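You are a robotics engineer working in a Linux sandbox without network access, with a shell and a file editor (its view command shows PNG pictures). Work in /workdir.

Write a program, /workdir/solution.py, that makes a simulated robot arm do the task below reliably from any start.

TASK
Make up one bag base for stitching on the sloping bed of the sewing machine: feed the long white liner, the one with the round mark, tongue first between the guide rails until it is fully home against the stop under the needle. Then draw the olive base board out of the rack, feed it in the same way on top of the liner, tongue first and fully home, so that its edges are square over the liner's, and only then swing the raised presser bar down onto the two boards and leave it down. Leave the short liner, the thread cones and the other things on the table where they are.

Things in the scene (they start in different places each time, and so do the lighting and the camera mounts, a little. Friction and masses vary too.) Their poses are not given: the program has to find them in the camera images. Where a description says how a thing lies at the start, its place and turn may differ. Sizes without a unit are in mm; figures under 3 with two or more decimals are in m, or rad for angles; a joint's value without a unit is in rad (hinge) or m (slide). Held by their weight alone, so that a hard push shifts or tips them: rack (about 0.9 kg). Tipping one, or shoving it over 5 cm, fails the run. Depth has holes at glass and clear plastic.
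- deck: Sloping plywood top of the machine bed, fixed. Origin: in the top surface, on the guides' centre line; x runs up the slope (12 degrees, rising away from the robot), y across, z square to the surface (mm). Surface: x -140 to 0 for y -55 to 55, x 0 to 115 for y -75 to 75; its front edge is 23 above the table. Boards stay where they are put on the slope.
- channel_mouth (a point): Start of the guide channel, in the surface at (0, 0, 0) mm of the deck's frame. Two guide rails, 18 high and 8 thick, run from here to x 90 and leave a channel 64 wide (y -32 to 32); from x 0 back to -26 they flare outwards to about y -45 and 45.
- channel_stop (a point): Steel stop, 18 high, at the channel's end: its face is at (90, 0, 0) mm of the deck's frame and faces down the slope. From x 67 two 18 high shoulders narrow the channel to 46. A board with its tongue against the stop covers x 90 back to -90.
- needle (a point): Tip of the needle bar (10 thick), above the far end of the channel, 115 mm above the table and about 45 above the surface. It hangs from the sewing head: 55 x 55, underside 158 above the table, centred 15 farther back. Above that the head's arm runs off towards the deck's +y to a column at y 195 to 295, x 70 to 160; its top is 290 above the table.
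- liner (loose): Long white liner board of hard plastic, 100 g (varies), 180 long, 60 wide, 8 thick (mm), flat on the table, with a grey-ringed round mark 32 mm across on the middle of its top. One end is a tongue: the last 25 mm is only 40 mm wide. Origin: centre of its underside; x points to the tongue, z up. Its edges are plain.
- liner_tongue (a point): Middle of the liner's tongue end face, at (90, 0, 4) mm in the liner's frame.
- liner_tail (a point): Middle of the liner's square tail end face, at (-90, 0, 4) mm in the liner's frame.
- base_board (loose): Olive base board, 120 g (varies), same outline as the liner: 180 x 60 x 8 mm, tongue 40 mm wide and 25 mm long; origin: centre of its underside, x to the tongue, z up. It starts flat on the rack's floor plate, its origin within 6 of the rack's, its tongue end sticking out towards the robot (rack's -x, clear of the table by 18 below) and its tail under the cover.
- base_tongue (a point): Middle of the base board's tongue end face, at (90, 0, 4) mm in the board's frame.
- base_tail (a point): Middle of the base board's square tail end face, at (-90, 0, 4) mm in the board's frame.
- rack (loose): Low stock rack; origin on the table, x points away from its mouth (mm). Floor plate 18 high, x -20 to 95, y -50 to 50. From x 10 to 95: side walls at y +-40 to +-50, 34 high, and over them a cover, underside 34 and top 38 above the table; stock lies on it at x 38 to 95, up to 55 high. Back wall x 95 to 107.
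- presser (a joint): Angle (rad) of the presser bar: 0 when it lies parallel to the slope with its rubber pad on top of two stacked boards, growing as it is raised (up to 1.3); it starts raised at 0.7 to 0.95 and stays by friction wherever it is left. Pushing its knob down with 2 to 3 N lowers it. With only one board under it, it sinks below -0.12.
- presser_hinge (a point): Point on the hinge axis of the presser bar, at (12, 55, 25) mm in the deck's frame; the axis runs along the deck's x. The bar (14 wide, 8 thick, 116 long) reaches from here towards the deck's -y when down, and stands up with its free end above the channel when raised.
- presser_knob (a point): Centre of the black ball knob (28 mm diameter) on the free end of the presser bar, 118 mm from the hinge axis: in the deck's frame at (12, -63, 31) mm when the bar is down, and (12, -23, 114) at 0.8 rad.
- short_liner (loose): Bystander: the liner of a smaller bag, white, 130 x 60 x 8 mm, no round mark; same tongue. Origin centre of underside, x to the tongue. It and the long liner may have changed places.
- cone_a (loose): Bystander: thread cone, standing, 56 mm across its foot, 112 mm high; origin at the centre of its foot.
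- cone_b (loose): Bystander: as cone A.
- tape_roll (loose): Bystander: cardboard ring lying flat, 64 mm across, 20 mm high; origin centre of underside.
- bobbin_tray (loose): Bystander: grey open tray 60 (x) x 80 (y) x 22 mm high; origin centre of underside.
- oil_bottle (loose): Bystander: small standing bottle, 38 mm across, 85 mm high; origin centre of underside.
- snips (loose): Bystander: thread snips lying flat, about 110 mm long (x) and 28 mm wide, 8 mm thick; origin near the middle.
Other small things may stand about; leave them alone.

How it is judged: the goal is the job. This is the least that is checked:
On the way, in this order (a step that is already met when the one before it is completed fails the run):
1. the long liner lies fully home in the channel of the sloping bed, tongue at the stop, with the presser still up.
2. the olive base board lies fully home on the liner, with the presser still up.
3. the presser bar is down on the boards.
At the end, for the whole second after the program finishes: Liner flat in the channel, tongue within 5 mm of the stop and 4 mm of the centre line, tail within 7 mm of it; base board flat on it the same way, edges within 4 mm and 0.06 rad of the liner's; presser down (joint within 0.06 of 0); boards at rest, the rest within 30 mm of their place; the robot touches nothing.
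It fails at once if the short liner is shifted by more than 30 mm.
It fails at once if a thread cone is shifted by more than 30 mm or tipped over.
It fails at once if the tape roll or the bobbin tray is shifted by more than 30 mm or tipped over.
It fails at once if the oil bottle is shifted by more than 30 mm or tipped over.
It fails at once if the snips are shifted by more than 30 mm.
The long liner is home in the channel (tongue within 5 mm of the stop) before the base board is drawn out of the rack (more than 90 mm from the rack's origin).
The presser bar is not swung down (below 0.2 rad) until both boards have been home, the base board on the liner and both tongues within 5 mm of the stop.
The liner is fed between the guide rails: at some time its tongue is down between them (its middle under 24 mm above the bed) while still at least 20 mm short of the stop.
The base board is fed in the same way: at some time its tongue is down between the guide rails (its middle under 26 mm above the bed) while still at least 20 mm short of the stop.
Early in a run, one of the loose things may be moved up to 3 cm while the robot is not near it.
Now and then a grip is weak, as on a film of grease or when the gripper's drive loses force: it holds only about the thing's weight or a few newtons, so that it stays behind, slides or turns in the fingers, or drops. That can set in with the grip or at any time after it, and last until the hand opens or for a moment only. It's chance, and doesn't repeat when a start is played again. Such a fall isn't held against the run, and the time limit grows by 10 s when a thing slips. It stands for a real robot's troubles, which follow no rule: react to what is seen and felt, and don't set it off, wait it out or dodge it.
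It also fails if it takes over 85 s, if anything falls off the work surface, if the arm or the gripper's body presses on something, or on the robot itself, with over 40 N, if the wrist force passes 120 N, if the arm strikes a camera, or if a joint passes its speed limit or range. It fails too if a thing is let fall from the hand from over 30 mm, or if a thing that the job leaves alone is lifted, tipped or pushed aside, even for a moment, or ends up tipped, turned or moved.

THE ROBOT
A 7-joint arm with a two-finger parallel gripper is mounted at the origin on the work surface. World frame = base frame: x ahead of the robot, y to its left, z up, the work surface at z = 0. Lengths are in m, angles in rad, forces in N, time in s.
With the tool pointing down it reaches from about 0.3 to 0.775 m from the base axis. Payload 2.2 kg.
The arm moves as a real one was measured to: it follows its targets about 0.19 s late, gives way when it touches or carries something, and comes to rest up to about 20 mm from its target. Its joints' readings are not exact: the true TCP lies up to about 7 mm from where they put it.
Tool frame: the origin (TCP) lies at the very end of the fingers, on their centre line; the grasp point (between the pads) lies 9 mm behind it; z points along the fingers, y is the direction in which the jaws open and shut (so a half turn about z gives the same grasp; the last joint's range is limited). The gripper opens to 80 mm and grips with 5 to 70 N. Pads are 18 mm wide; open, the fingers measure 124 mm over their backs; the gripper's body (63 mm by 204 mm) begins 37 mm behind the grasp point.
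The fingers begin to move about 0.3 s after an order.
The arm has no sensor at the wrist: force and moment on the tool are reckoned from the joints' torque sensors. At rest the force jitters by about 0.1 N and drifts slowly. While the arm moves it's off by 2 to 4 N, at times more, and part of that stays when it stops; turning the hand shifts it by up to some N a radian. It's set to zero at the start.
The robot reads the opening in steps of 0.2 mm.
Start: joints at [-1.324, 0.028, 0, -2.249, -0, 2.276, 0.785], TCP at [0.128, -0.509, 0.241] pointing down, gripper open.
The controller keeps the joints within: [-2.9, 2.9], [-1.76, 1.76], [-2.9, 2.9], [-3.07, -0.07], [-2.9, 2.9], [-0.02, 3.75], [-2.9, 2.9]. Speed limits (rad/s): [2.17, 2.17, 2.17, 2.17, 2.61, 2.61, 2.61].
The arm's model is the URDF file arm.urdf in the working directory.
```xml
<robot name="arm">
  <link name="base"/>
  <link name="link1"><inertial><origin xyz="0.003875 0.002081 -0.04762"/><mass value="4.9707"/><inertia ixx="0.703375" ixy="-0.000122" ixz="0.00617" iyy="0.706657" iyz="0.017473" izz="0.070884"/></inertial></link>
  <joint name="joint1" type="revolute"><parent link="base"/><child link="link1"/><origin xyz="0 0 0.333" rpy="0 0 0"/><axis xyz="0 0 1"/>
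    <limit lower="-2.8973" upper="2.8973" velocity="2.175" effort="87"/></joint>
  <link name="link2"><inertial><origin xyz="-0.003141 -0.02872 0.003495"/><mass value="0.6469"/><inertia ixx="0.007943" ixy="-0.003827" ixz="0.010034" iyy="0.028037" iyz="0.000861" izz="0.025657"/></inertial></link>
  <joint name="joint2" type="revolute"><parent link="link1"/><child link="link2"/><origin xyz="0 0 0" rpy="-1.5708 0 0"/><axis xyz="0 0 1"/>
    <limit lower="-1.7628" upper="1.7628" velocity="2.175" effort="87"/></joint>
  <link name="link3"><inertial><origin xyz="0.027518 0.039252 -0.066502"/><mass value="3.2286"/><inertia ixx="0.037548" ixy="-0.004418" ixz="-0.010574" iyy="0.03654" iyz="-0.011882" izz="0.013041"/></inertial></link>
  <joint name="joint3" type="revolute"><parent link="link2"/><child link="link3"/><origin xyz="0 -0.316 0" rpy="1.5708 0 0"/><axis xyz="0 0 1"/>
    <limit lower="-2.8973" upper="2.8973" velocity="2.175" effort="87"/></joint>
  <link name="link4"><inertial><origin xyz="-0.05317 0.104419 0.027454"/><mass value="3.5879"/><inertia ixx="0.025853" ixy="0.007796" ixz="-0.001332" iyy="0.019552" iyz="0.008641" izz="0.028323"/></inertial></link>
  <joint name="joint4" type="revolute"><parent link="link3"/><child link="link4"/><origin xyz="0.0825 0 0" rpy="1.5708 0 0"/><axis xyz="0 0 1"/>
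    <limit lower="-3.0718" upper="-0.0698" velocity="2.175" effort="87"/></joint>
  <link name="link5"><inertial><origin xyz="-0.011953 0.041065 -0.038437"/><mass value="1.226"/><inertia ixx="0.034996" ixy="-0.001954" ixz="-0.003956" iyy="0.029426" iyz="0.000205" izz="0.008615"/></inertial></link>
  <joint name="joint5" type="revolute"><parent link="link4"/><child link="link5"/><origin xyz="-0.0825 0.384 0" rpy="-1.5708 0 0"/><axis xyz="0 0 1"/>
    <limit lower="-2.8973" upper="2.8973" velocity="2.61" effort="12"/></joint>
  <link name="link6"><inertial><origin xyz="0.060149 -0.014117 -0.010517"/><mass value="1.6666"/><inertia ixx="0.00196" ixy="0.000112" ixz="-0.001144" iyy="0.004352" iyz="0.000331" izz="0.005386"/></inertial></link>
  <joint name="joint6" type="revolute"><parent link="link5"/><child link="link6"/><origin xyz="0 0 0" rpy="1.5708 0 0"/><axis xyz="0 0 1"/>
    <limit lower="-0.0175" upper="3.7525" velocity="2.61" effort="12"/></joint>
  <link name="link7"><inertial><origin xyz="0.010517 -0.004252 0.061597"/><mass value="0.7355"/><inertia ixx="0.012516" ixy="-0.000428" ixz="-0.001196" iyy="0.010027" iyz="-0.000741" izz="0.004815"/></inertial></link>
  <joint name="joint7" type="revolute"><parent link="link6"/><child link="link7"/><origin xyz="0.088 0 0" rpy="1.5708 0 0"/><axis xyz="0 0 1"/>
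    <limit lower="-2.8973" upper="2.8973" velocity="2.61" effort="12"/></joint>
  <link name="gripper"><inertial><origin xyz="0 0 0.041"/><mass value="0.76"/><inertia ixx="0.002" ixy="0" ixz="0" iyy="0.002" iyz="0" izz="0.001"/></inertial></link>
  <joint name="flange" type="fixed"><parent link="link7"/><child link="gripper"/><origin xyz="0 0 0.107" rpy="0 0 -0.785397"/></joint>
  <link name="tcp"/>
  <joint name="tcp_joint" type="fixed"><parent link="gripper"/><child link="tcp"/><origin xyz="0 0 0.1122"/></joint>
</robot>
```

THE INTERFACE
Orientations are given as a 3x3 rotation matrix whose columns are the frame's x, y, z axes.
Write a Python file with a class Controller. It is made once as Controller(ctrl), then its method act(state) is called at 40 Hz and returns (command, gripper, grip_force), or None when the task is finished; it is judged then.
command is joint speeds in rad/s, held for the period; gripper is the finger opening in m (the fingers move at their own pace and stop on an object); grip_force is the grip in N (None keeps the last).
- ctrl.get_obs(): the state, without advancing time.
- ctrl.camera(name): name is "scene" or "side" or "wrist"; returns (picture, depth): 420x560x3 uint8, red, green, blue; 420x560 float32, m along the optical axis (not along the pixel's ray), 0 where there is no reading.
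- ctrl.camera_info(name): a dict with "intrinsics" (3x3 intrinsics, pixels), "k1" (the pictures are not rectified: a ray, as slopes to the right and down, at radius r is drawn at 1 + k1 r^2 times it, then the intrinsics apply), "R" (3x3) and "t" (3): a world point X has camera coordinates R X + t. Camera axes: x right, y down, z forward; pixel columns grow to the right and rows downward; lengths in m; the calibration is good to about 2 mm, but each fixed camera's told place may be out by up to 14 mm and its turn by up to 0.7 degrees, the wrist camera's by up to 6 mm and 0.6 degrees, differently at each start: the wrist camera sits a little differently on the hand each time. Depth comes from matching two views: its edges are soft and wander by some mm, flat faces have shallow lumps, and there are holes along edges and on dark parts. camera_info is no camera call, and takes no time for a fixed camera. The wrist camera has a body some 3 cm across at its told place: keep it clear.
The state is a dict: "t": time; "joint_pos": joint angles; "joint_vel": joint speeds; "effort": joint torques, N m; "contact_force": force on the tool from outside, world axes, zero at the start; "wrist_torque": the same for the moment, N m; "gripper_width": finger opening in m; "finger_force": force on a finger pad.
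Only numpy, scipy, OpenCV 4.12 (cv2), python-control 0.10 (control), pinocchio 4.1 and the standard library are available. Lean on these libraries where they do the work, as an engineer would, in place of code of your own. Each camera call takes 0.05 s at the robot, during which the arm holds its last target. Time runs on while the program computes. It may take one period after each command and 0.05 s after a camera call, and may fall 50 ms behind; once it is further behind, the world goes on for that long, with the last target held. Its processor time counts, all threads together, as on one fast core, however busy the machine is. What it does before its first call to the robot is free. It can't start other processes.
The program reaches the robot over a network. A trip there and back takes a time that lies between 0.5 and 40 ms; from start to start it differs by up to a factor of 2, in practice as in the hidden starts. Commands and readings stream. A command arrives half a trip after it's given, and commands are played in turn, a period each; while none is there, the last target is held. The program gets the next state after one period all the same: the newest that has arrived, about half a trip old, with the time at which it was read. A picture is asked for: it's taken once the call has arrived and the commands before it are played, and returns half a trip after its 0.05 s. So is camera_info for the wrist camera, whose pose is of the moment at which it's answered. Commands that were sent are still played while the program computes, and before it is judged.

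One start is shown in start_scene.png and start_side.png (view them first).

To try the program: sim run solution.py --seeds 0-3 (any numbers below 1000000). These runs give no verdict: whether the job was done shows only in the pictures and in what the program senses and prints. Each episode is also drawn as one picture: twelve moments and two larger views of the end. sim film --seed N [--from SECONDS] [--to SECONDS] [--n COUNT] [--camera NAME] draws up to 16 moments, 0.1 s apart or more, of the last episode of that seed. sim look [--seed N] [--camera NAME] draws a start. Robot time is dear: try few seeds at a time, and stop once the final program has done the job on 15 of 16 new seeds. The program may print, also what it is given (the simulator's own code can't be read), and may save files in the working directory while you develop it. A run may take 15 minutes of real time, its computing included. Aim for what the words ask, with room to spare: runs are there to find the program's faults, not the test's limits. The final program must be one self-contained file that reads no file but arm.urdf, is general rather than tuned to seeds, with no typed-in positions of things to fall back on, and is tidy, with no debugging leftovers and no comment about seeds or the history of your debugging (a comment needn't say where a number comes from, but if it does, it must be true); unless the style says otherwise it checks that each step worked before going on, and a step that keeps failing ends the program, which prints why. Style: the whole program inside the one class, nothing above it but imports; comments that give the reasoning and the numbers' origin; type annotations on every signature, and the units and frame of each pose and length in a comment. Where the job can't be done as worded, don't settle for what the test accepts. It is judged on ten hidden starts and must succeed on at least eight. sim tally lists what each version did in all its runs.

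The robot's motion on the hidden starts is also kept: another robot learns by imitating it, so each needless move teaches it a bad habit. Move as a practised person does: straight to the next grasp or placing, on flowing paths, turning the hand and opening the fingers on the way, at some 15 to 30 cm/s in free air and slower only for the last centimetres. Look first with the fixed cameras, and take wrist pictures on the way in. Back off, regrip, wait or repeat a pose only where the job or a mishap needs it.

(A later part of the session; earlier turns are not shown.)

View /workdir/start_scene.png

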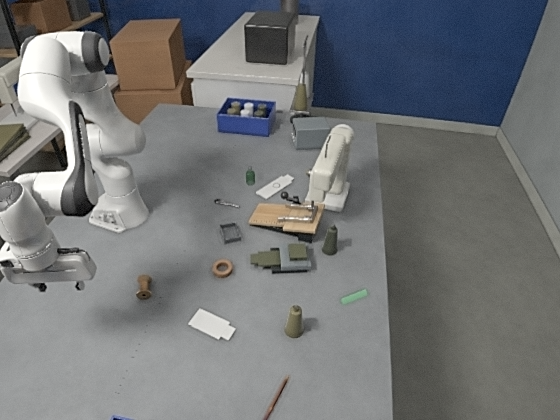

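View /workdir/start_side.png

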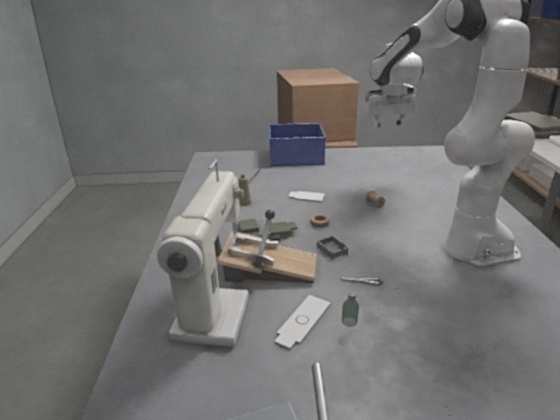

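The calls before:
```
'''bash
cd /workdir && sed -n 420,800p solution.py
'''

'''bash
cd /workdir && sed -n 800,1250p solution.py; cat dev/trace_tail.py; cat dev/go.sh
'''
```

```text
        return (camera_height - points[..., 2]) * (1 - measured / depth)

    @staticmethod
    def _plane(points: np.ndarray, bands: tuple[float, ...]) -> np.ndarray:
        """(a, b, c) of z = a x + b y + c through most of the points (m), within ever narrower bands."""
        rows = np.c_[points[:, :2], np.ones(len(points))]
        plane = np.array([0.0, 0.0, np.median(points[:, 2])])
        for band in bands:
            near = np.abs(rows @ plane - points[:, 2]) < band
            plane = np.linalg.lstsq(rows[near], points[near, 2], rcond=None)[0]
        return plane

    def _calibrate_wrist(self, view: SimpleNamespace) -> None:
        """Finds the camera's pose in the hand frame from the open fingers, and the table's height.

        The told mount is out by up to 6 mm, too much for gripping an 8 mm board. Each pad shows its
        inner face, its upper face and the side towards the camera.
        """
        points = self._apply(np.linalg.inv(view.hand), self._cloud(view)[self._smooth(view.depth, 0.006, 5)])
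        points = points[(np.abs(points[:, 0]) < 0.020) & (np.abs(points[:, 2] - 0.012) < 0.018)]
        corners = []
        for side in (-1, 1):
            finger = points[side * points[:, 1] > 0.025]
            if len(finger) < 200:
                raise self.Failure("the wrist camera does not show the fingers")
            inner = np.percentile(side * finger[:, 1], 1)
            pad = finger[np.abs(side * finger[:, 1] - inner - 0.005) < 0.0025]
            upper = np.median(pad[:, 2])
            front = np.median(pad[pad[:, 2] < upper - 0.003, 0])
            corners.append([front, side * inner, np.median(pad[pad[:, 0] < front - 0.003, 2])])
        # A pad is 18 mm wide, and as high: its middle is the grasp point, 9 mm from the tip.
        self.mount[:3, 3] += [0.009, 0.0, 0.018] - np.mean(corners, axis=0)
        view.pose = view.hand @ self.mount
        # The joints' readings are a little out, so the table need not be at z = 0 as they tell it.
        points = self._cloud(view, 4).reshape(-1, 3) - [*view.hand[:2, 3], 0.0]
        self.table = self._plane(points[np.abs(points[:, 2]) < 0.03], (0.008, 0.003, 0.002))[2]

    def _level(self, view: SimpleNamespace) -> None:
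        """Corrects a fixed camera's tilt and height so that the table it sees is the table."""
        points = self._cloud(view, 3).reshape(-1, 3)
        points = points[(np.abs(points[:, 2]) < 0.05) & (np.linalg.norm(points[:, :2], axis=1) < 0.85)]
        a, b, c = self._plane(points, (0.015, 0.008, 0.005, 0.004))
        view.pose[:3, :3] = Rotation.from_rotvec([-b, a, 0.0]).as_matrix() @ view.pose[:3, :3]
        view.pose[2, 3] += self.table - np.dot([a, b, c], [*view.pose[:2, 3], 1.0])

    # ------------------------------------------------------------------ finding things

    @staticmethod
    def _wooden(view: SimpleNamespace) -> np.ndarray:
        """Pixels of plywood's colour: redder than both the grey table and the olive stock."""
        red, green, blue = np.moveaxis(view.colour.astype(np.float32), 2, 0)
        return (red > 1.06 * green) & (red > 1.2 * blue)

    @staticmethod
    def _place(points: np.ndarray, places: np.ndarray) -> np.ndarray:
        """Copies of the points (m), one for each planar place (x, y, yaw)."""
        cos, sin = np.cos(places[:, 2:]), np.sin(places[:, 2:])
        x, y, z = points.T
        return np.stack(np.broadcast_arrays(places[:, :1] + cos * x - sin * y,
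                                            places[:, 1:2] + sin * x + cos * y, z), axis=-1)

    @staticmethod
    def _stencil(shape: SimpleNamespace, margin: float, every: int) -> np.ndarray:
        """Pairs of points (m, the thing's frame) `margin` inside and outside a plate's rim."""
        rim, normals = shape.rim[::every], shape.normals[::every]
        return np.stack([rim - margin * normals, rim + margin * normals])

    def _match_relief(self, view: SimpleNamespace, frame: np.ndarray, stencil: np.ndarray,
                      tolerance: float, places: np.ndarray) -> np.ndarray:
        """Scores places (x, y, yaw in `frame`) up to 1: a surface inside the rim, a drop outside it.

        Points that are hidden, or have no reading, count neither way.
        """
        inner, outer = (self._relief(view, frame, self._place(points, places)) for points in stencil)
        surface = (np.abs(inner) < tolerance) * 1.0 - (inner < -tolerance)
        drop = (outer < -tolerance) * 1.0 - (np.abs(outer) < tolerance)
        return np.minimum(surface, drop).mean(axis=1) / 2 + (surface + drop).mean(axis=1) / 4

    def _match_liner(self, view: SimpleNamespace, frame: np.ndarray, places: np.ndarray) -> np.ndarray:
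        """Scores places (x, y, yaw in `frame`) for the long liner: a bright outline and a dark ring.

        Seen from a fixed camera, its 8 mm hardly stand out from the lumps in the depth.
        """
        around = np.linspace(0, 2 * np.pi, 12, endpoint=False)
        circle = np.c_[np.cos(around), np.sin(around), np.zeros(12)]
        mark = np.stack([0.006 * circle, 0.015 * circle]) + [0.0, 0.0, self.THICKNESS]
        score = np.zeros(len(places))
        for stencil, weight in ((self._stencil(self.board_shape, 0.005, 2), 0.85), (mark, 0.15)):
            inner, outer = (self._sample(view, view.brightness, frame, self._place(points, places))[0]
                            for points in stencil)
            score += weight * np.nan_to_num(np.tanh((inner - outer) / 0.15)).mean(axis=1)
        return score

    def _search(self, score: Callable[[np.ndarray], np.ndarray], places: np.ndarray,
                step: float, turn: float) -> tuple[np.ndarray, float]:
        """Best (x, y, yaw) and its score, from places spaced `step` m and `turn` rad, then finer."""
        scores = score(places)
        for _ in range(3):
            step, turn = step / 2, turn / 2
            around = self._grid(*([-size, 0.0, size] for size in (step, step, turn)))
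            places = (places[np.argsort(scores)[-6:], None] + around).reshape(-1, 3)
            scores = score(places)
        return places[np.argmax(scores)], float(scores.max())

    def _candidates(self, view: SimpleNamespace, low: float, high: float, yaws: np.ndarray,
                    where: np.ndarray | bool = True) -> np.ndarray:
        """Places (x, y, yaw; world), 10 mm apart, in reach and `low` to `high` m above the table."""
        cloud = self._cloud(view)
        height, reach = cloud[..., 2] - self.table, np.linalg.norm(cloud[..., :2], axis=-1)
        points = cloud[where & (low < height) & (height < high) & (0.3 < reach) & (reach < 0.8)]
        cells, counts = np.unique(np.round(points[:, 0] * 100) + 1j * np.round(points[:, 1] * 100),
                                  return_counts=True)
        cells = cells[np.argsort(counts)[-30000 // len(yaws):]]
        return np.array([(cell.real / 100, cell.imag / 100, yaw) for cell in cells for yaw in yaws]
                        ).reshape(-1, 3)

    def _survey(self, views: list[SimpleNamespace]) -> None:
        """Finds deck, presser, rack and liner with the fixed cameras, to about 10 mm."""
        table = self._pose(z=self.table)
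        slope = self._pose(z=self.DECK_HEIGHT, pitch=-self.SLOPE)
        deck_stencil = self._apply(slope, self._stencil(self.deck_shape, 0.007, 3))
        # The board lies in the rack tongue outwards; only the part before the cover shows.
        racked = self._pose(z=self.RACK_FLOOR, yaw=np.pi)
        board_stencil = self._apply(racked, self._stencil(self.board_shape, 0.006, 2))
        rack_stencil = np.hstack([board_stencil[:, board_stencil[0, :, 0] < -0.020],
                                  self._stencil(self.cover_shape, 0.006, 3)])
        away = np.arange(-0.9, 0.91, 0.12)  # deck and rack both face the robot
        found: dict[str, list] = {"deck": [], "rack": [], "liner": []}
        for view in views:
            self._level(view)
            view.brightness = np.log(view.colour.mean(axis=2, dtype=np.float32) + 1)
            wooden = self._wooden(view)
            bright = view.brightness - cv2.blur(view.brightness, (45, 45)) > 0.1
            for name, places, score in (
                    ("deck", self._candidates(view, 0.044, 0.064, away, wooden),
                     lambda at: self._match_relief(view, table, deck_stencil, 0.006, at)),
                    ("rack", self._candidates(view, 0.021, 0.036, away, ~wooden),
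                     lambda at: self._match_relief(view, table, rack_stencil, 0.006, at)),
                    ("liner", self._candidates(view, 0.003, 0.014, np.arange(48) * np.pi / 24, bright),
                     lambda at: self._match_liner(view, table, at))):
                found[name].append(self._search(score, places, 0.010, 0.12) if len(places)
                                   else (np.zeros(3), 0.0))
        # Each camera's told place is out in its own way. Both see the deck, so let them meet halfway.
        (first, _), (second, _) = found["deck"]
        half = (second - first) * [0.5, 0.5, 0.0]
        if np.linalg.norm(half) < 0.025:
            for index, shift in enumerate((half, -half)):
                views[index].pose[:2, 3] += shift[:2]
                for results in found.values():
                    results[index][0][:] += shift
        poses = {}
        for name, results in found.items():
            (x, y, yaw), score = max(results, key=lambda result: result[1])
            if score < 0.35:
                raise self.Failure(f"the fixed cameras do not show the {name}")
            poses[name] = self._pose(x, y, self.table, yaw)
        self.deck, self.rack = poses["deck"] @ slope, poses["rack"]
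        # `level` is the height (m, deck frame) of a board's underside once it is in the channel.
        self.liner = SimpleNamespace(name="liner", pose=poses["liner"], level=0.0)
        self.base = SimpleNamespace(name="base board", pose=self.rack @ racked, level=self.THICKNESS)
        self.presser = self._presser_angle(views)
        if self.presser is None or self.presser < 0.5:
            raise self.Failure("the presser bar is not seen raised")
        self._update_map(views, 0.32)  # the machine is 0.29 m high

    def _presser_angle(self, views: list[SimpleNamespace]) -> float | None:
        """The presser's joint angle (rad), from what is seen of the bar's outer end and its knob."""
        points = np.vstack([self._cloud(view)[self._smooth(view.depth, 0.04, 3)] for view in views])
        x, y, z = (self._apply(np.linalg.inv(self.deck), points) - self.HINGE).T
        angles = np.arctan2(z, -y)[(np.abs(x) < 0.016) & (np.abs(np.hypot(y, z) - 0.115) < 0.020) & (z > 0)]
        angles = angles[angles < 1.45]
        return float(np.median(angles) - self.KNOB_LEAD) if len(angles) >= 8 else None

    def _fit_face(self, view: SimpleNamespace, pose: np.ndarray, shape: SimpleNamespace) -> np.ndarray | None:
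        """`pose` (world) raised and tilted onto the plate's face as seen; None if that is not within 6 mm."""
        relief = self._relief(view, pose, shape.face)
        on = np.abs(relief) < 0.006
        for band in (0.003, 0.0015, 0.0015):
            if on.sum() < 20:
                return None
            centre = shape.face[on].mean(axis=0)
            rows = np.c_[shape.face[:, :2] - centre[:2], np.ones(len(relief))]
            a, b, c = self._damped_solve(rows[on], relief[on], [0.003, 0.003, 0.0])
            on = np.abs(rows @ [a, b, c] - relief) < band
        return pose @ self._pose(*centre + [0.0, 0.0, c], pitch=-a, roll=b) @ self._pose(*-centre)

    def _fit_rim(self, view: SimpleNamespace, pose: np.ndarray, shape: SimpleNamespace,
                 span: float) -> np.ndarray | None:
        """`pose` (world) slid and turned onto the drop at the plate's rim; None if not within `span` m.

        What the picture does not show, such as the place along a board whose ends are hidden, stays.
        """
        steps = np.arange(-span, span, 0.0005)
        relief = self._relief(view, pose, shape.rim[:, None] + steps[:, None] * shape.normals[:, None])
        on, off = np.abs(relief) < 0.002, relief < -0.004
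        # An edge: on the face for 2 mm, then off it within 3 mm, which allows for a line of holes.
        edge = on[:, :-10] & on[:, 4:-6] & ~on[:, 5:-5] & off[:, 10:]
        steps = steps[4:-6] + 0.00025
        offsets = steps[np.argmin(np.where(edge, np.abs(steps), np.inf), axis=1)]
        # Where the camera sees the side face, the 2 mm drop is drawn a little outside the rim.
        to_camera = (np.linalg.inv(pose) @ view.pose)[:3, 3] - shape.rim
        offsets -= 0.002 * np.maximum((to_camera * shape.normals).sum(axis=1) / to_camera[:, 2], 0.0)
        seen = good = edge.any(axis=1)
        for band in (0.004, 0.002, 0.001, 0.001):
            if good.sum() < 7:
                return None
            centre = shape.rim[good].mean(axis=0)
            rows = np.c_[shape.normals[:, :2], np.cross(shape.rim - centre, shape.normals)[:, 2]]
            x, y, yaw = self._damped_solve(rows[good], offsets[good], [0.05, 0.05, 0.004])
            good = seen & (np.abs(rows @ [x, y, yaw] - offsets) < band)
        return pose @ self._pose(*centre + [x, y, 0.0], yaw=yaw) @ self._pose(*-centre)

    def _fit(self, view: SimpleNamespace, pose: np.ndarray, shape: SimpleNamespace) -> np.ndarray | None:
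        """Pose (world) of a plate within some 10 mm of `pose`, from wrist depth; None if not seen."""
        for span in (0.014, 0.006):
            pose = self._fit_face(view, pose, shape)
            if pose is None or (pose := self._fit_rim(view, pose, shape, span)) is None:
                return None
        return pose

    @staticmethod
    def _damped_solve(rows: np.ndarray, values: np.ndarray, damping: list[float]) -> np.ndarray:
        """Least squares that leaves an unknown near zero if its column's rms is below its damping."""
        return np.linalg.solve(rows.T @ rows + len(rows) * np.diag(np.square(damping)), rows.T @ values)

    def _behind_tail(self, view: SimpleNamespace, pose: np.ndarray) -> np.ndarray:
        """Heights (m, board frame) of what is seen 4 mm behind the tail of a board at `pose` (world)."""
        return self._relief(view, pose, self._grid([-self.HALF_LENGTH - 0.004], np.linspace(-0.02, 0.02, 9), [0.0]))

    def _fit_board(self, view: SimpleNamespace, guess: np.ndarray) -> np.ndarray | None:
        """Like _fit, but None too if the board is shorter than it should be or goes on past its tail."""
        pose = self._fit(view, guess, self.board_shape)
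        if pose is None or np.mean(self._relief(view, pose, self.board_shape.face) < -0.004) > 0.1:
            return None
        return None if np.mean(np.abs(self._behind_tail(view, pose) - self.THICKNESS) < 0.002) > 0.6 else pose

    def _watch_deck(self, view: SimpleNamespace) -> None:
        """Corrects the deck's pose. The joints' errors cancel only near where a picture was taken,
        so a far view does not overrule a near one."""
        distance = self._deck_distance(view.hand)
        if distance < max(self.deck_seen_from + 0.03, 0.10):
            fitted = self._fit(view, self.deck, self.deck_shape)
            if fitted is not None:
                self.deck, self.deck_seen_from = fitted, distance

    def _deck_distance(self, hand: np.ndarray) -> float:
        """From a hand pose (world) to the middle of the deck's front part (m)."""
        return float(np.linalg.norm(hand[:3, 3] - self._apply(self.deck, np.array([-0.090, 0.0, 0.0]))))

    def _match_board(self, view: SimpleNamespace, guess: np.ndarray, reach: float,
                     turn: float) -> tuple[np.ndarray | None, float]:
        """A board's pose (world) and score, in the plane of `guess`, within `reach` m and `turn` rad.

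        Where its ends are hidden, the heading nearer that of `guess` wins.
        """
        shifts = np.arange(-reach, reach + 0.001, 0.010)
        places = self._grid(shifts, shifts, np.arange(-turn, turn + 0.01, 0.12))
        stencil = self._stencil(self.board_shape, 0.005, 2)
        (x, y, yaw), score = self._search(
            lambda at: self._match_relief(view, guess, stencil, 0.004, at) + 0.01 * np.cos(at[:, 2]),
            places, 0.010, 0.12)
        return self._fit_board(view, guess @ self._pose(x, y, yaw=yaw)), score

    def _find_fallen(self, view: SimpleNamespace, board: SimpleNamespace) -> np.ndarray | None:
        """Pose (world) of a board anywhere in a wrist picture, flat or leaning on something."""
        # Glare pales the olive board, so go by shape: smooth patches that are raised and not wood.
        cloud = self._cloud(view, 2)
        raised = (cloud[..., 2] > self.table + 0.004) & (cloud[..., 2] < view.hand[2, 3] - 0.02)
        mask = raised & self._smooth(cloud[..., 2], 0.005, 3) & ~self._wooden(view)[::2, ::2]
        count, labels = cv2.connectedComponents(mask.astype(np.uint8), connectivity=4)
        pixel_areas = np.square(2 * view.depth[::2, ::2] / view.intrinsics[0, 0])
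        areas = np.bincount(labels[mask], pixel_areas[mask], count)  # m^2; a whole board has 0.0103
        best, best_score = None, 0.25
        for label in np.flatnonzero((0.002 < areas) & (areas < 0.014)):
            points = cloud[labels == label]
            centre = points.mean(axis=0)
            a, b, c = self._plane(points - centre, (0.05, 0.008, 0.003, 0.002))
            guess = (self._pose(*centre + [0.0, 0.0, c], pitch=-np.arctan(a), roll=np.arctan(b / np.hypot(1, a)))
                     @ self._pose(z=-self.THICKNESS, yaw=self._coords(board.pose)[3]))
            pose, score = self._match_board(view, guess, 0.050, np.pi)
            if pose is not None and score > best_score and self._could_be(view, board, pose):
                best, best_score = pose, score
        return best

    def _could_be(self, view: SimpleNamespace, board: SimpleNamespace, pose: np.ndarray) -> bool:
        """Whether what lies at `pose` (world) is this board, and not the other or a look-alike."""
        other = self.liner if board is self.base else self.base
        x, y, z = (np.linalg.inv(other.pose) @ pose)[:3, 3]
        if np.hypot(x, y) < 0.045 and abs(z) < 0.004:
            return False
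        shape = self.board_shape
        inner, outer = self._relief(view, pose, self._stencil(shape, 0.005, 1))
        on = np.abs(inner) < 0.003
        if min(np.sum(on & (outer < -0.004) & (side * shape.normals[:, 1] > 0.5)) for side in (-1, 1)) < 6:
            return False
        # Unless rack or rails hide an end, more must show than the short liner's 130 mm.
        there = SimpleNamespace(pose=pose, level=board.level)
        return bool(np.ptp(shape.rim[on, 0]) > 0.145 or self._under_cover(there) or self._in_channel(there))

    # ------------------------------------------------------------------ obstacles

    def _cells(self, points: np.ndarray) -> tuple[np.ndarray, ...]:
        """Map indices under points (m, world)."""
        return tuple(np.clip(((points[..., axis] - self.MAP_CORNER[axis]) / self.CELL).astype(np.int32),
                             0, self.MAP_SHAPE[axis] - 1) for axis in (0, 1))

    def _update_map(self, views: list[SimpleNamespace], ceiling: float) -> None:
        """Adds what fixed cameras see below `ceiling` m, except the hand, to the map of heights."""
        points = np.vstack([self._cloud(view)[self._smooth(view.depth, 0.025, 3)] for view in views])
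        reach = np.linalg.norm(points[:, :2], axis=1)
        points = points[(points[:, 2] > self.table + 0.007) & (points[:, 2] < ceiling)
                        & (0.2 < reach) & (reach < 0.93)]
        local = self._apply(np.linalg.inv(self.hand), points)
        points = points[(np.linalg.norm(local[:, :2], axis=1) > 0.15) | (local[:, 2] < -0.005)]
        # The presser is too thin for depth to show all of it, so it is drawn in.
        bar = self.HINGE + np.linspace(0, 1, 30)[:, None] * (self._knob(self.presser) - self.HINGE)
        bar = (bar[:, None] + self._grid([-0.010, 0.0, 0.010], [-0.010, 0.0, 0.010], [0.014])).reshape(-1, 3)
        points = np.vstack([points, self._apply(self.deck, bar)])
        heights = np.zeros_like(self.heights)
        np.maximum.at(heights, self._cells(points), points[:, 2] - self.table)
        # Of the clear oil bottle only the cap shows: a small, high island. Draw in its 38 mm body.
        _, _, stats, centres = cv2.connectedComponentsWithStats((heights > 0.060).astype(np.uint8))
        for column, row in np.rint(centres[stats[:, cv2.CC_STAT_AREA] < 30]).astype(int):
            for radius, top in ((0.019, 0.070), (0.011, 0.085)):
                disc = cv2.circle(np.zeros_like(heights), (column, row), round(radius / self.CELL), top, -1)
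                heights = np.maximum(heights, disc)
        self.heights = np.maximum(self.heights, heights)
        self._grow_map()

    def _grow_map(self) -> None:
        """Three zones round the obstacles, as (world z in m that is inside it, cost of a point in it)."""
        self.zones = []
        for sideways, above, cost in ((0.010, 0.0, 10.0), (0.020, 0.010, 1.0), (0.035, 0.020, 0.15)):
            disc = cv2.getStructuringElement(cv2.MORPH_ELLIPSE, (2 * round(sideways / self.CELL) + 1,) * 2)
            self.zones.append((cv2.dilate(self.heights, disc) + np.float32(self.table + above), cost))

    def _clear_map(self, pose: np.ndarray) -> None:
        """Takes a board at `pose` (world) off the map, if it lies on the table."""
        cells = self._cells(self._apply(pose, self._grid(np.arange(-0.105, 0.105, 0.003),
                                                         np.arange(-0.045, 0.045, 0.003), [0.0])))
        self.heights[cells] *= self.heights[cells] > 0.014
        self._grow_map()

    def _crowding(self, coords: np.ndarray, points: np.ndarray) -> np.ndarray:
        """Cost of points (m, hand frame) being near obstacles, for hand coordinates (..., 6)."""
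        flat = coords.reshape(-1, 6)
        turns = Rotation.from_euler("ZYX", flat[:, 3:]).as_matrix().astype(np.float32)
        world = points.astype(np.float32) @ turns.transpose(0, 2, 1) + flat[:, None, :3].astype(np.float32)
        cells = np.ravel_multi_index(self._cells(world), self.MAP_SHAPE)
        cost = sum(weight * np.clip((top.take(cells) - world[..., 2]) / 0.010, 0, 1).sum(axis=1)
                   for top, weight in self.zones)
        reach = np.linalg.norm(flat[:, :2], axis=1)
        return (cost + 1000 * np.abs(reach - np.clip(reach, 0.33, 0.77))).reshape(coords.shape[:-1])

    def _loaded_points(self, grip: np.ndarray) -> np.ndarray:
        """Points (m, hand frame) on the hand and under a board held at `grip` (board frame)."""
        underside = self._grid(np.linspace(-0.090, 0.090, 8), [-0.030, 0.0, 0.030], [0.0])
        return np.vstack([self.hand_points, self._apply(np.linalg.inv(grip), underside)])

    def _travel(self, goal: Callable[[], np.ndarray], points: np.ndarray) -> Steps:
        """Crosses free air to a goal, on the shortest arc that keeps `points` (m, hand frame) clear.

        The arcs differ in how high they rise, how far they bow towards the robot, and whether the
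        hand turns early or late.
        """
        start, end = self.lead.copy(), self._hand_coords(goal())
        self.goal_overturn = self._overturn(end)
        share = np.linspace(0, 1, 21)
        inwards = -(start + end)[:2] / np.linalg.norm((start + end)[:2])
        options = self._grid([0.0, 0.025, 0.05, 0.08, 0.12, 0.17], [0.0, 0.05, 0.11], [0.0, -0.7, 0.7])
        rise, bow, early = options.T[:, :, None]
        hump = share * (1 - share)
        paths = np.tile(start + share[:, None] * (end - start), (len(options), 1, 1))
        paths[..., :2] += (4 * bow * hump)[..., None] * inwards
        paths[..., 2] += rise * (4 * hump) ** 0.7
        paths[..., 3] += early * hump * (end - start)[3]
        # A heading that needs the elbow swung is kept only next to the end that asks for it.
        paths[..., 3] += self._overturn(paths) * np.clip(np.minimum(share, 1 - share) / 0.12, 0, 1)
        lengths = np.linalg.norm(np.diff(paths, axis=1) * [1, 1, 1, 0.05, 0, 0], axis=2).sum(axis=1)
        path = paths[np.argmin(lengths + 0.05 * self._crowding(paths[:, 1:-1], points).sum(axis=1))]
        # Ease in and out over some 70 mm, since the moves before and after run other ways.
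```

```text
        # Ease in and out over some 70 mm, since the moves before and after run other ways.
        run = np.cumsum([self._distance(step) for step in np.diff(path, axis=0)])
        speeds = np.minimum(self.MEDIUM + 2.2 * np.minimum(run, run[-1] - run), self.FAST)
        goals = [lambda pose=self._pose(*coords): pose for coords in path[1:-1]]
        yield from self._go(*zip([*goals, goal], speeds))

    # ------------------------------------------------------------------ handling a board

    def _grip_pose(self, spot: float) -> np.ndarray:
        """Hand pose (board frame) gripping the long edges at x = `spot` m.

        The camera is on the tail's side, since on the other it would strike the raised presser.
        """
        return self._pose(spot, 0.0, self.TIP_GAP, yaw=np.pi)

    def _choose_grip(self, board: SimpleNamespace) -> np.ndarray:
        """The hand pose (board frame) that gets the board farthest home and keeps clear of things."""
        spots = np.arange(-0.078, 0.023, 0.002)  # m, board x
        # One stroke takes the board home only from a grip behind HAND_LIMIT, and that is worth
        # six points of the hand coming within 20 mm of something.
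        short = spots - (self.HAND_LIMIT - 0.001)  # m that the stroke falls short
        cost = np.where(short < 0, -60 * short, 6.0)
        # Beside rails and cover the map is too coarse for the fingers, so there the sheet's sizes count.
        points = self.hand_points[self.hand_points[:, 2] > 0.040]
        if self._in_channel(board):
            cost += 50 * np.maximum(short, 0.0)
            cost += 1e4 * np.maximum(self._on_deck(board)[0] + spots - self.HAND_LIMIT + 0.002, 0.0)
        else:
            cost += 150 * np.abs(spots) * (short >= 0)  # near its middle it pries least at the pads
            if self._under_cover(board) > 0:
                # The cover starts at x = 10 mm; half a pad, the board's play and a margin make it -14.
                in_rack = self._apply(np.linalg.inv(self.rack) @ board.pose, self._grid(spots, [0.0], [0.0]))
                cost += 1e5 * np.maximum(in_rack[:, 0] + 0.0135, 0.0)
            else:
                points = self.hand_points
        coords = np.array([self._coords(board.pose @ self._grip_pose(spot)) for spot in spots])
        return self._grip_pose(spots[np.argmin(cost + self._crowding(coords, points))])

    def _on_deck(self, board: SimpleNamespace) -> np.ndarray:
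        """The board's coordinates in the deck frame: all zero but z when it is home."""
        return self._coords(np.linalg.inv(self.deck) @ board.pose)

    def _in_channel(self, board: SimpleNamespace) -> bool:
        """Whether the board lies on the deck with its tongue entered, so that it needs only feeding."""
        x, y, z, yaw, pitch, roll = self._on_deck(board)
        return bool(-0.105 < x < 0.010 and abs(y + self.HALF_LENGTH * yaw) < 0.010 and abs(yaw) < 0.15
                    and abs(z - board.level) < 0.005 and abs(pitch) < 0.12 and abs(roll) < 0.06)

    def _under_cover(self, board: SimpleNamespace) -> float:
        """How far (m) the board must be drawn before it can be lifted clear of the rack's cover."""
        x, y, z = self._apply(np.linalg.inv(self.rack) @ board.pose, np.array([-self.HALF_LENGTH, 0, 0]))
        return x + 0.018 if -0.018 < x < 0.12 and abs(y) < 0.04 and 0.012 < z < 0.032 else 0.0

    def _gripping(self) -> bool:
        """Whether the fingers are a board's width apart."""
        return abs(self.state["gripper_width"] - self.WIDTH) < 0.005

    def _firm(self) -> bool:
        """Whether the pads press with most of the force that was ordered."""
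        return self.state["finger_force"] > self.SQUEEZE / 2

    def _refit(self, view: SimpleNamespace, board: SimpleNamespace) -> None:
        """Corrects the pose of a board that lies near where it is thought to."""
        pose = self._fit_board(view, board.pose)
        if pose is None:
            raise self.Mishap(f"the {board.name} is not where it should be")
        board.pose = pose

    def _reach(self, board: SimpleNamespace) -> Steps:
        """Brings the open hand over a board and down to just above it, looking on the way."""
        def above(height: float) -> Callable[[], np.ndarray]:
            return lambda: self._pose(z=height) @ board.pose @ self.grip

        self.opening = self.OPEN
        self._clear_map(board.pose)
        self.grip = self._choose_grip(board)
        # A board in the hand hides the deck until late, so see it now if the way leads past it.
        self.watch = self._watch_deck if board is self.liner else None
        yield from self._travel(above(0.115), self.hand_points)
        self.watch = None
        yield from self._go((above(0.045), self.MEDIUM))
        # The hand is now some 100 mm up. The board may have been moved by 30 mm since it was seen.
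        yield from self._tick(before_picture=True)
        pose, score = self._match_board(self._picture("wrist"), board.pose, 0.040, 0.24)
        if pose is None or score < 0.15:
            raise self.Mishap(f"the {board.name} is not where it was seen")
        if self._under_cover(board) > 0.1:  # the rack is wherever the board in it is
            self.rack = pose @ np.linalg.inv(board.pose) @ self.rack
        board.pose = pose
        self.grip = self._choose_grip(board)
        yield from self._go((above(0.035), self.MEDIUM), (above(0.022), self.MEDIUM))

    def _take(self, board: SimpleNamespace) -> Steps:
        """From close by, sets the fingers on the board's edges and grips."""
        def goal() -> np.ndarray:
            return board.pose @ self.grip

        yield from self._go((lambda: goal() @ self._pose(z=0.005), self.SLOW))
        yield from self._tick(before_picture=True)
        self._refit(self._picture("wrist"), board)
        yield from self._go((goal, self.SLOW))
        # The fingers take 0.3 s to start, and in that time the hand arrives.
        yield from self._arrive(0.004)
        for last in (False, True):
            self.opening = 0.0
            if not self._in_channel(board):
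                # While they shut, see whether a bystander (112 mm high at most) has been moved.
                yield from self._wait(0.25)
                self._update_map([self._picture("scene")], 0.13)
            yield from self._wait(0.9, lambda: self._gripping() and self._firm())
            if not self._gripping():
                raise self.Mishap(f"the fingers missed the {board.name}")
            if self._firm() or last:
                break
            print(f"At {self.state['t']:.1f} s the grip on the {board.name} is weak.")
            yield from self._release()
        self.held = board

    def _watch_load(self, view: SimpleNamespace) -> None:
        """Checks how the board sits in the hand: one that turns in the fingers is not felt."""
        self._watch_deck(view)
        pose = self._fit_face(view, view.hand @ np.linalg.inv(self.grip), self.board_shape)
        if pose is not None:
            placed = self._fit_rim(view, pose, self.board_shape, 0.014)  # in the rack no edge shows
            x, _, z, _, pitch, _ = self._coords(np.linalg.inv(pose if placed is None else placed) @ view.hand)
            if abs(pitch) < 0.08:  # the jaws themselves centre and square it
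                self.grip = self._pose(x, 0.0, z, yaw=np.pi, pitch=pitch)
                return
        raise self.Mishap(f"the {self.held.name} turned in the fingers")

    def _lift(self, board: SimpleNamespace) -> Steps:
        """Draws the gripped board out from under cover or presser, if need be, and lifts it."""
        start, grip = board.pose, self.grip

        def moved(draw: float, rise: float, nose_up: float) -> Callable[[], np.ndarray]:
            tail = self._pose(draw - self.HALF_LENGTH, 0.0, rise, pitch=-nose_up)
            return lambda: start @ tail @ self._pose(self.HALF_LENGTH) @ grip

        draw = self._under_cover(board)
        x, y, _ = self._apply(np.linalg.inv(self.deck) @ start, np.array([self.HALF_LENGTH, 0.0, 0.0]))
        if draw > 0:
            # There are 8 mm of play under the cover. Using half of them to raise the tongue takes it
            # over the tape roll (20 mm) and the tray (22 mm); the floor plate is only 18 mm high.
            yield from self._go((moved(0.0, 0.002, 0.03), self.SLOW / 2),
                                (moved(draw / 2, 0.002, 0.05), self.MEDIUM),
                                (moved(draw, 0.003, 0.07), self.MEDIUM))
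        elif -0.030 < x < 0.120 and abs(y) < 0.075:
            yield from self._go((moved(0.0, 0.003, 0.0), self.SLOW), (moved(-0.030 - x, 0.005, 0.0), self.SLOW))
        lifted = self._pose(z=0.040) @ self._pose(*self.lead)
        yield from self._go((lambda: lifted, self.MEDIUM))

    def _fed(self, board: SimpleNamespace, tongue: float, rise: float = 0.0,
             dip: float = 0.0) -> Callable[[], np.ndarray]:
        """Hand goal with the held board's tongue at deck x = `tongue` m, `rise` m above its feeding
        height and `dip` rad nose down."""
        return lambda: (self.deck @ self._pose(tongue, 0.0, board.level + self.HOVER + rise, pitch=dip)
                        @ self._pose(-self.HALF_LENGTH) @ self.grip)

    def _stroke_end(self) -> float:
        """Deck x (m) of the held board's tongue when the hand can take it no farther."""
        return self.HAND_LIMIT + self.HALF_LENGTH - self.grip[0, 3]

    def _carry(self, board: SimpleNamespace) -> Steps:
        """Carries the gripped board to the deck and enters its tongue between the flared rails."""
        self.watch = self._watch_load
        self.last_picture = self.state["t"]
        yield from self._lift(board)
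        # It comes in nose down, which keeps the tail and the hand above things before the deck.
        yield from self._travel(self._fed(board, -0.050, 0.035, self.DIP), self._loaded_points(self.grip))
        yield from self._go((self._fed(board, -0.022, 0.008, self.DIP), self.MEDIUM))
        # From here on a board that droops just comes to rest on the deck.
        self.watch = self._watch_deck
        entered = min(0.035, self._stroke_end() - 0.025)
        yield from self._go((self._fed(board, entered, 0.002, self.DIP), self.SLOW))

    def _feed(self, board: SimpleNamespace) -> Steps:
        """Slides the gripped board up the channel: to the stop, or as far as the hand may go."""
        self.watch = self._watch_deck
        end = self._stroke_end()
        if end < self.HALF_LENGTH - 0.002:
            yield from self._go((self._fed(board, end, -self.HOVER), self.SLOW))
        else:
            # The arm gives way, so aiming 3 mm past the stop seats the tongue with a few newtons.
            yield from self._go((self._fed(board, self.HALF_LENGTH - 0.012), 1.5 * self.SLOW),
                                (self._fed(board, self.HALF_LENGTH + 0.003, -self.HOVER / 2), self.SLOW))
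        self.watch = None
        yield from self._arrive(0.006)  # the fingers take 0.3 s to start, time enough for the rest
        yield from self._release()
        view = self._picture("wrist")
        self._watch_deck(view)
        board.pose = self.deck @ self._pose(min(end, self.HALF_LENGTH) - self.HALF_LENGTH, 0.0, board.level)
        self._refit(view, board)

    def _release(self) -> Steps:
        """Opens the fingers until they are clear of the board."""
        self.held = None
        self.opening = self.OPEN
        yield from self._wait(1.5, lambda: self.state["gripper_width"] > self.WIDTH + 0.008)

    def _set_down(self) -> Steps:
        """Lays a board that has turned in the fingers flat on the nearest free part of the table.

        Its longer end hangs down, so that end is put down first and the hand swings down about it.
        """
        grip = self._grip_pose(self.grip[0, 3])
        low_end = -np.copysign(self.HALF_LENGTH, grip[0, 3])  # board x
        arm = grip[0, 3] - low_end

        def hand_at(place: np.ndarray, angle: float) -> np.ndarray:
            return place @ self._pose(low_end + arm * np.cos(angle), 0.0,
                                      self.TIP_GAP + 0.001 + abs(arm) * np.sin(angle), yaw=np.pi)

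        steepest = 1.3
        angle = min(np.arcsin(np.clip((self.lead[2] - self.table) / abs(arm), 0.0, 1.0)), steepest)
        below = (self._pose(*self.lead[:2], self.table, self.lead[3] + np.pi)
                 @ self._pose(-low_end - arm * np.cos(angle)))
        shifts = self._grid(*[np.arange(-0.24, 0.241, 0.015)] * 2, [0.0])
        coords = self._coords(hand_at(below, 0.0)) + np.c_[shifts, 0 * shifts]
        cost = self._crowding(coords, self._loaded_points(grip)) + 100 * np.linalg.norm(shifts, axis=1)
        shift = shifts[np.argmin(cost)]
        place = self._pose(*shift) @ below
        if np.linalg.norm(shift) > 0.020:
            angle = steepest
            raised = self._pose(*self.lead[:2], self.table + abs(arm) + 0.030, self.lead[3])
            hanging = self._grid([-0.020, 0.020], [-0.030, 0.0, 0.030], [-abs(arm)])
            yield from self._go((lambda: raised, self.MEDIUM))
            yield from self._travel(lambda: self._pose(z=0.030) @ hand_at(place, steepest),
                                    np.vstack([self.hand_points, hanging]))
        yield from self._go(*((lambda at=at: hand_at(place, at), self.MEDIUM if at > 0.15 else self.SLOW)
                              for at in np.linspace(angle, 0.0, 12)))
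        yield from self._arrive(0.004)
        self.held.pose = place

    def _recover(self, board: SimpleNamespace) -> Steps:
        """After a mishap: frees the hand, looks from above and finds the board again."""
        self.watch = None
        self._halt(self.reference[3])
        x, y, z = self._apply(np.linalg.inv(self.deck), self.hand[:3, 3])
        over_deck = -0.150 < x < 0.0 and abs(y) < 0.050 and z < 0.030
        if self.held:
            board.pose = self.hand @ np.linalg.inv(self.grip)
            if self._gripping() and not over_deck and not self._under_cover(board):
                yield from self._set_down()
        yield from self._release()
        for height in (0.19, 0.29):  # m; the second look takes in more of the table
            start = self._pose(*self.lead)
            if self.lead[2] < 0.10:
                yield from self._go((lambda: start @ self._pose(z=0.040), self.MEDIUM))
            # The camera's picture is centred about on the fingertips. Stay short of the machine.
            over = self._pose(*board.pose[:2, 3], height, self.lead[3])
            x, y, _ = self._apply(np.linalg.inv(self.deck), board.pose[:3, 3])
            over[:2, 3] -= self.deck[:2, 0] * max(x + 0.080, 0.0) * (-0.15 < y < 0.40)
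            yield from self._travel(lambda: over, self.hand_points)
            yield from self._arrive(0.010)
            view = self._picture("wrist")
            self._watch_deck(view)
            pose = self._find_fallen(view, board)
            if pose is not None:
                board.pose = pose
                return
        raise self.Failure(f"the {board.name} cannot be found")

    def _is_home(self, board: SimpleNamespace) -> bool:
        """Whether the last wrist picture shows the board at the stop, centred and square on the liner.

        The limits are about 1 mm inside the job's. Sideways they apply to the tail and the middle:
        the rails hold the rest.
        """
        points = self._grid([-self.HALF_LENGTH, 0.0, self.HALF_LENGTH], [0.0], [0.0])
        tail, middle, tongue = self._apply(np.linalg.inv(self.deck) @ board.pose, points)
        board.sideways = np.array([tail[1], middle[1]])  # m, deck y
        on_bare_deck = self._behind_tail(self.wrist_view, board.pose @ self._pose(z=-board.level))
        return bool(self._in_channel(board) and tongue[0] > self.HALF_LENGTH - 0.003
                    and np.all(np.abs(board.sideways) < [0.005, 0.0035])
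                    and np.all(np.abs(board.sideways - self.liner.sideways) < 0.003)
                    and np.mean(np.abs(on_bare_deck - self.THICKNESS) < 0.002) < 0.6)  # no liner peeps out

    def _deliver(self, board: SimpleNamespace) -> Steps:
        """Gets a board fully home from wherever it lies, and leaves the open hand round it."""
        beside = False  # whether the open fingers are already on either side of it in the channel
        trouble = None
        for _ in range(self.TRIES):
            try:
                if trouble:
                    yield from self._recover(board)
                    trouble, beside = None, False
                if beside:
                    self.grip = self._choose_grip(board)
                    yield from self._go((lambda: board.pose @ self.grip @ self._pose(-0.012, 0.0, 0.008),
                                         self.MEDIUM))
                else:
                    yield from self._reach(board)
                yield from self._take(board)
                if not self._in_channel(board):
                    yield from self._carry(board)
                yield from self._feed(board)
                if self._is_home(board):
                    return
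                beside = self._in_channel(board)
                if not beside:
                    raise self.Mishap(f"the {board.name} does not lie in the channel")
            except self.Mishap as mishap:
                print(f"At {self.state['t']:.1f} s {mishap}.")
                trouble = mishap
        raise self.Failure(f"the {board.name} is not home after {self.TRIES} tries")

    # ------------------------------------------------------------------ the job

    def _by_deck(self, x: float, y: float, z: float) -> Callable[[], np.ndarray]:
        """Hand goal square to the deck at a point (m, deck frame), the camera away from the machine."""
        return lambda: self.deck @ self._pose(x, y, z, yaw=np.pi)

    def _lower_presser(self) -> Steps:
        """Pushes the knob round its arc with the shut fingertips until the bar bears on the boards."""
        def on_knob(angle: float, gap: float = 0.0) -> np.ndarray:
            """Fingertips' place (m, deck frame); the ball rolls across them, so it does not drag."""
            return self._knob(angle) + [0.0, self.KNOB_RADIUS * (angle - 0.45), self.KNOB_RADIUS + gap]

        for _ in range(2):
            _, y, z = on_knob(self.presser + 0.05)
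            low = self._apply(np.linalg.inv(self.deck), self.lead[:3])
            if low[2] < 0.035:  # rise clear of the boards before the fingers shut
                yield from self._go((self._by_deck(low[0], low[1], 0.035), self.MEDIUM))
            self.opening = 0.0
            yield from self._go((self._by_deck(-0.050, y, z + 0.005), 0.8 * self.FAST),
                                (self._by_deck(-0.020, y, z + 0.022), self.MEDIUM),
                                (self._by_deck(*on_knob(self.presser + 0.05, 0.012)), self.MEDIUM))
            yield from self._go((self._by_deck(*on_knob(self.presser)), self.SLOW),
                                *((self._by_deck(*on_knob(angle)), 0.7 * self.MEDIUM)
                                  for angle in np.linspace(self.presser, 0.08, 10)),
                                (self._by_deck(*on_knob(0.0, -0.007)), self.SLOW / 2))
            yield from self._wait(0.45)
            # Had the fingertips missed the knob, nothing would have stopped them at its height.
            height = self._apply(np.linalg.inv(self.deck), self.hand[:3, 3])[2] - on_knob(0.0)[2]
            yield from self._go((self._by_deck(*on_knob(0.0, 0.045)), self.MEDIUM))
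            yield from self._arrive(0.005)
            seen = self._presser_angle([self._picture("scene")])
            # The rubber pad lets it sink some 2 mm; the job allows 7 mm either way.
            if -0.0055 < height < 0.003 and (seen is None or seen < 0.25):
                return
            self.presser = max(seen or self.presser, 0.1)
        raise self.Failure("the presser bar does not stay down on the boards")

    def _look_around(self) -> None:
        """Calibrates the cameras and finds everything, before the arm moves."""
        self.lenses = {name: self.ctrl.camera_info(name) for name in ("scene", "side", "wrist")}
        # The wrist camera's pose, hand frame.
        self.mount = np.linalg.inv(self.hand) @ self._camera_pose(self.lenses["wrist"])
        self._calibrate_wrist(self._picture("wrist"))
        self._survey([self._picture("scene"), self._picture("side")])
        self._read(self.ctrl.get_obs())

    def _job(self) -> Steps:
        """The liner, then the base board, then the presser; each is checked before the next."""
        self._look_around()
        self.sent = self.state["joint_pos"].copy()  # rad, the drive's target: the sum of the commands
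        self._halt(self._hand_coords(self.hand)[3])
        try:
            yield from self._deliver(self.liner)
            # Back out from the presser before the hand turns.
            yield from self._go((self._by_deck(-0.070, 0.0, 0.030), self.MEDIUM),
                                (self._by_deck(-0.115, 0.0, 0.070), self.FAST))
            yield from self._deliver(self.base)
            yield from self._lower_presser()
        except self.Mishap as mishap:
            raise self.Failure(str(mishap)) from mishap

np.set_printoptions(suppress=True)

import pickle as _pk, time as _time, os as _os
_Base=Controller
class Controller(_Base):
    def __init__(s,ctrl):
        super().__init__(ctrl); s.L=[]; s.V=[]; s.E=[]
    def p(s,*a):
        s.E.append((s.state['t'],)+a)
    def act(s,state):
        t0=_time.process_time()
        r=super().act(state)
        if r is not None:
            s.L.append(dict(s.state,sent=s.sent.copy(),ref=s._joints_at(s.plan,s.state['t']-s.DELAY)[:7],cmd=r[0],open=r[1],held=s.held is not None,deck=s.deck,cpu=_time.process_time()-t0,lead=s.lead.copy()))
        else:
            enc=lambda v:(v[0],v[1],cv2.imencode('.jpg',v[2],[1,92])[1],cv2.imencode('.png',(np.nan_to_num(v[3])*20000).clip(0,65535).astype(np.uint16))[1],v[4],v[5])
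            d=dict(L=s.L,V=[enc(v) for v in s.V],E=s.E,lens=s.lenses,attrs={a:getattr(s,a,None) for a in 'deck rack liner base presser heights table mount'.split()})
            k=len([f for f in _os.listdir('/workdir/data') if f.startswith('run')]);fn=f'/workdir/data/run{k}_{_os.getpid()}.pkl'
            _pk.dump(d,open(fn,'wb'));print(fn)
        return r
    def _picture(s,name):
        v=super()._picture(name); s.V.append((s.state['t'],name,v.colour,v.depth,v.hand,v.pose.copy())); return v
    def _fit(s,view,pose,shape):
        r=super()._fit(view,pose,shape)
        s.p('deck' if shape is s.deck_shape else 'board',len(s.V)-1,pose,r,view.hand); return r
    def _is_home(s,b):
        r=super()._is_home(b); print('%.1f'%s.state['t'],b.name,'home' if r else 'not home',np.round(s._on_deck(b)*1e3,1),np.round(b.sideways*1e3,1)); return r
    def _presser_angle(s,v):
        r=super()._presser_angle(v); print('presser',r, np.round(s._apply(np.linalg.inv(s.deck),s.hand[:3,3]),4)); return r
    def _lift(s,b):
        print('%.1f'%s.state['t'],'grip',np.round(s._coords(np.linalg.inv(b.pose)@s.hand)[:3]*1e3,1),'want',round(s.grip[0,3],3),'w',s.state['gripper_width'])
        yield from super()._lift(b)
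    def _watch_load(s,v):
        try: super()._watch_load(v)
        finally: s.p('load',s._coords(s.grip))
cd /workdir; cat solution.py dev/trace_tail.py > dev/traced.py; sim run dev/traced.py --seeds $1
```

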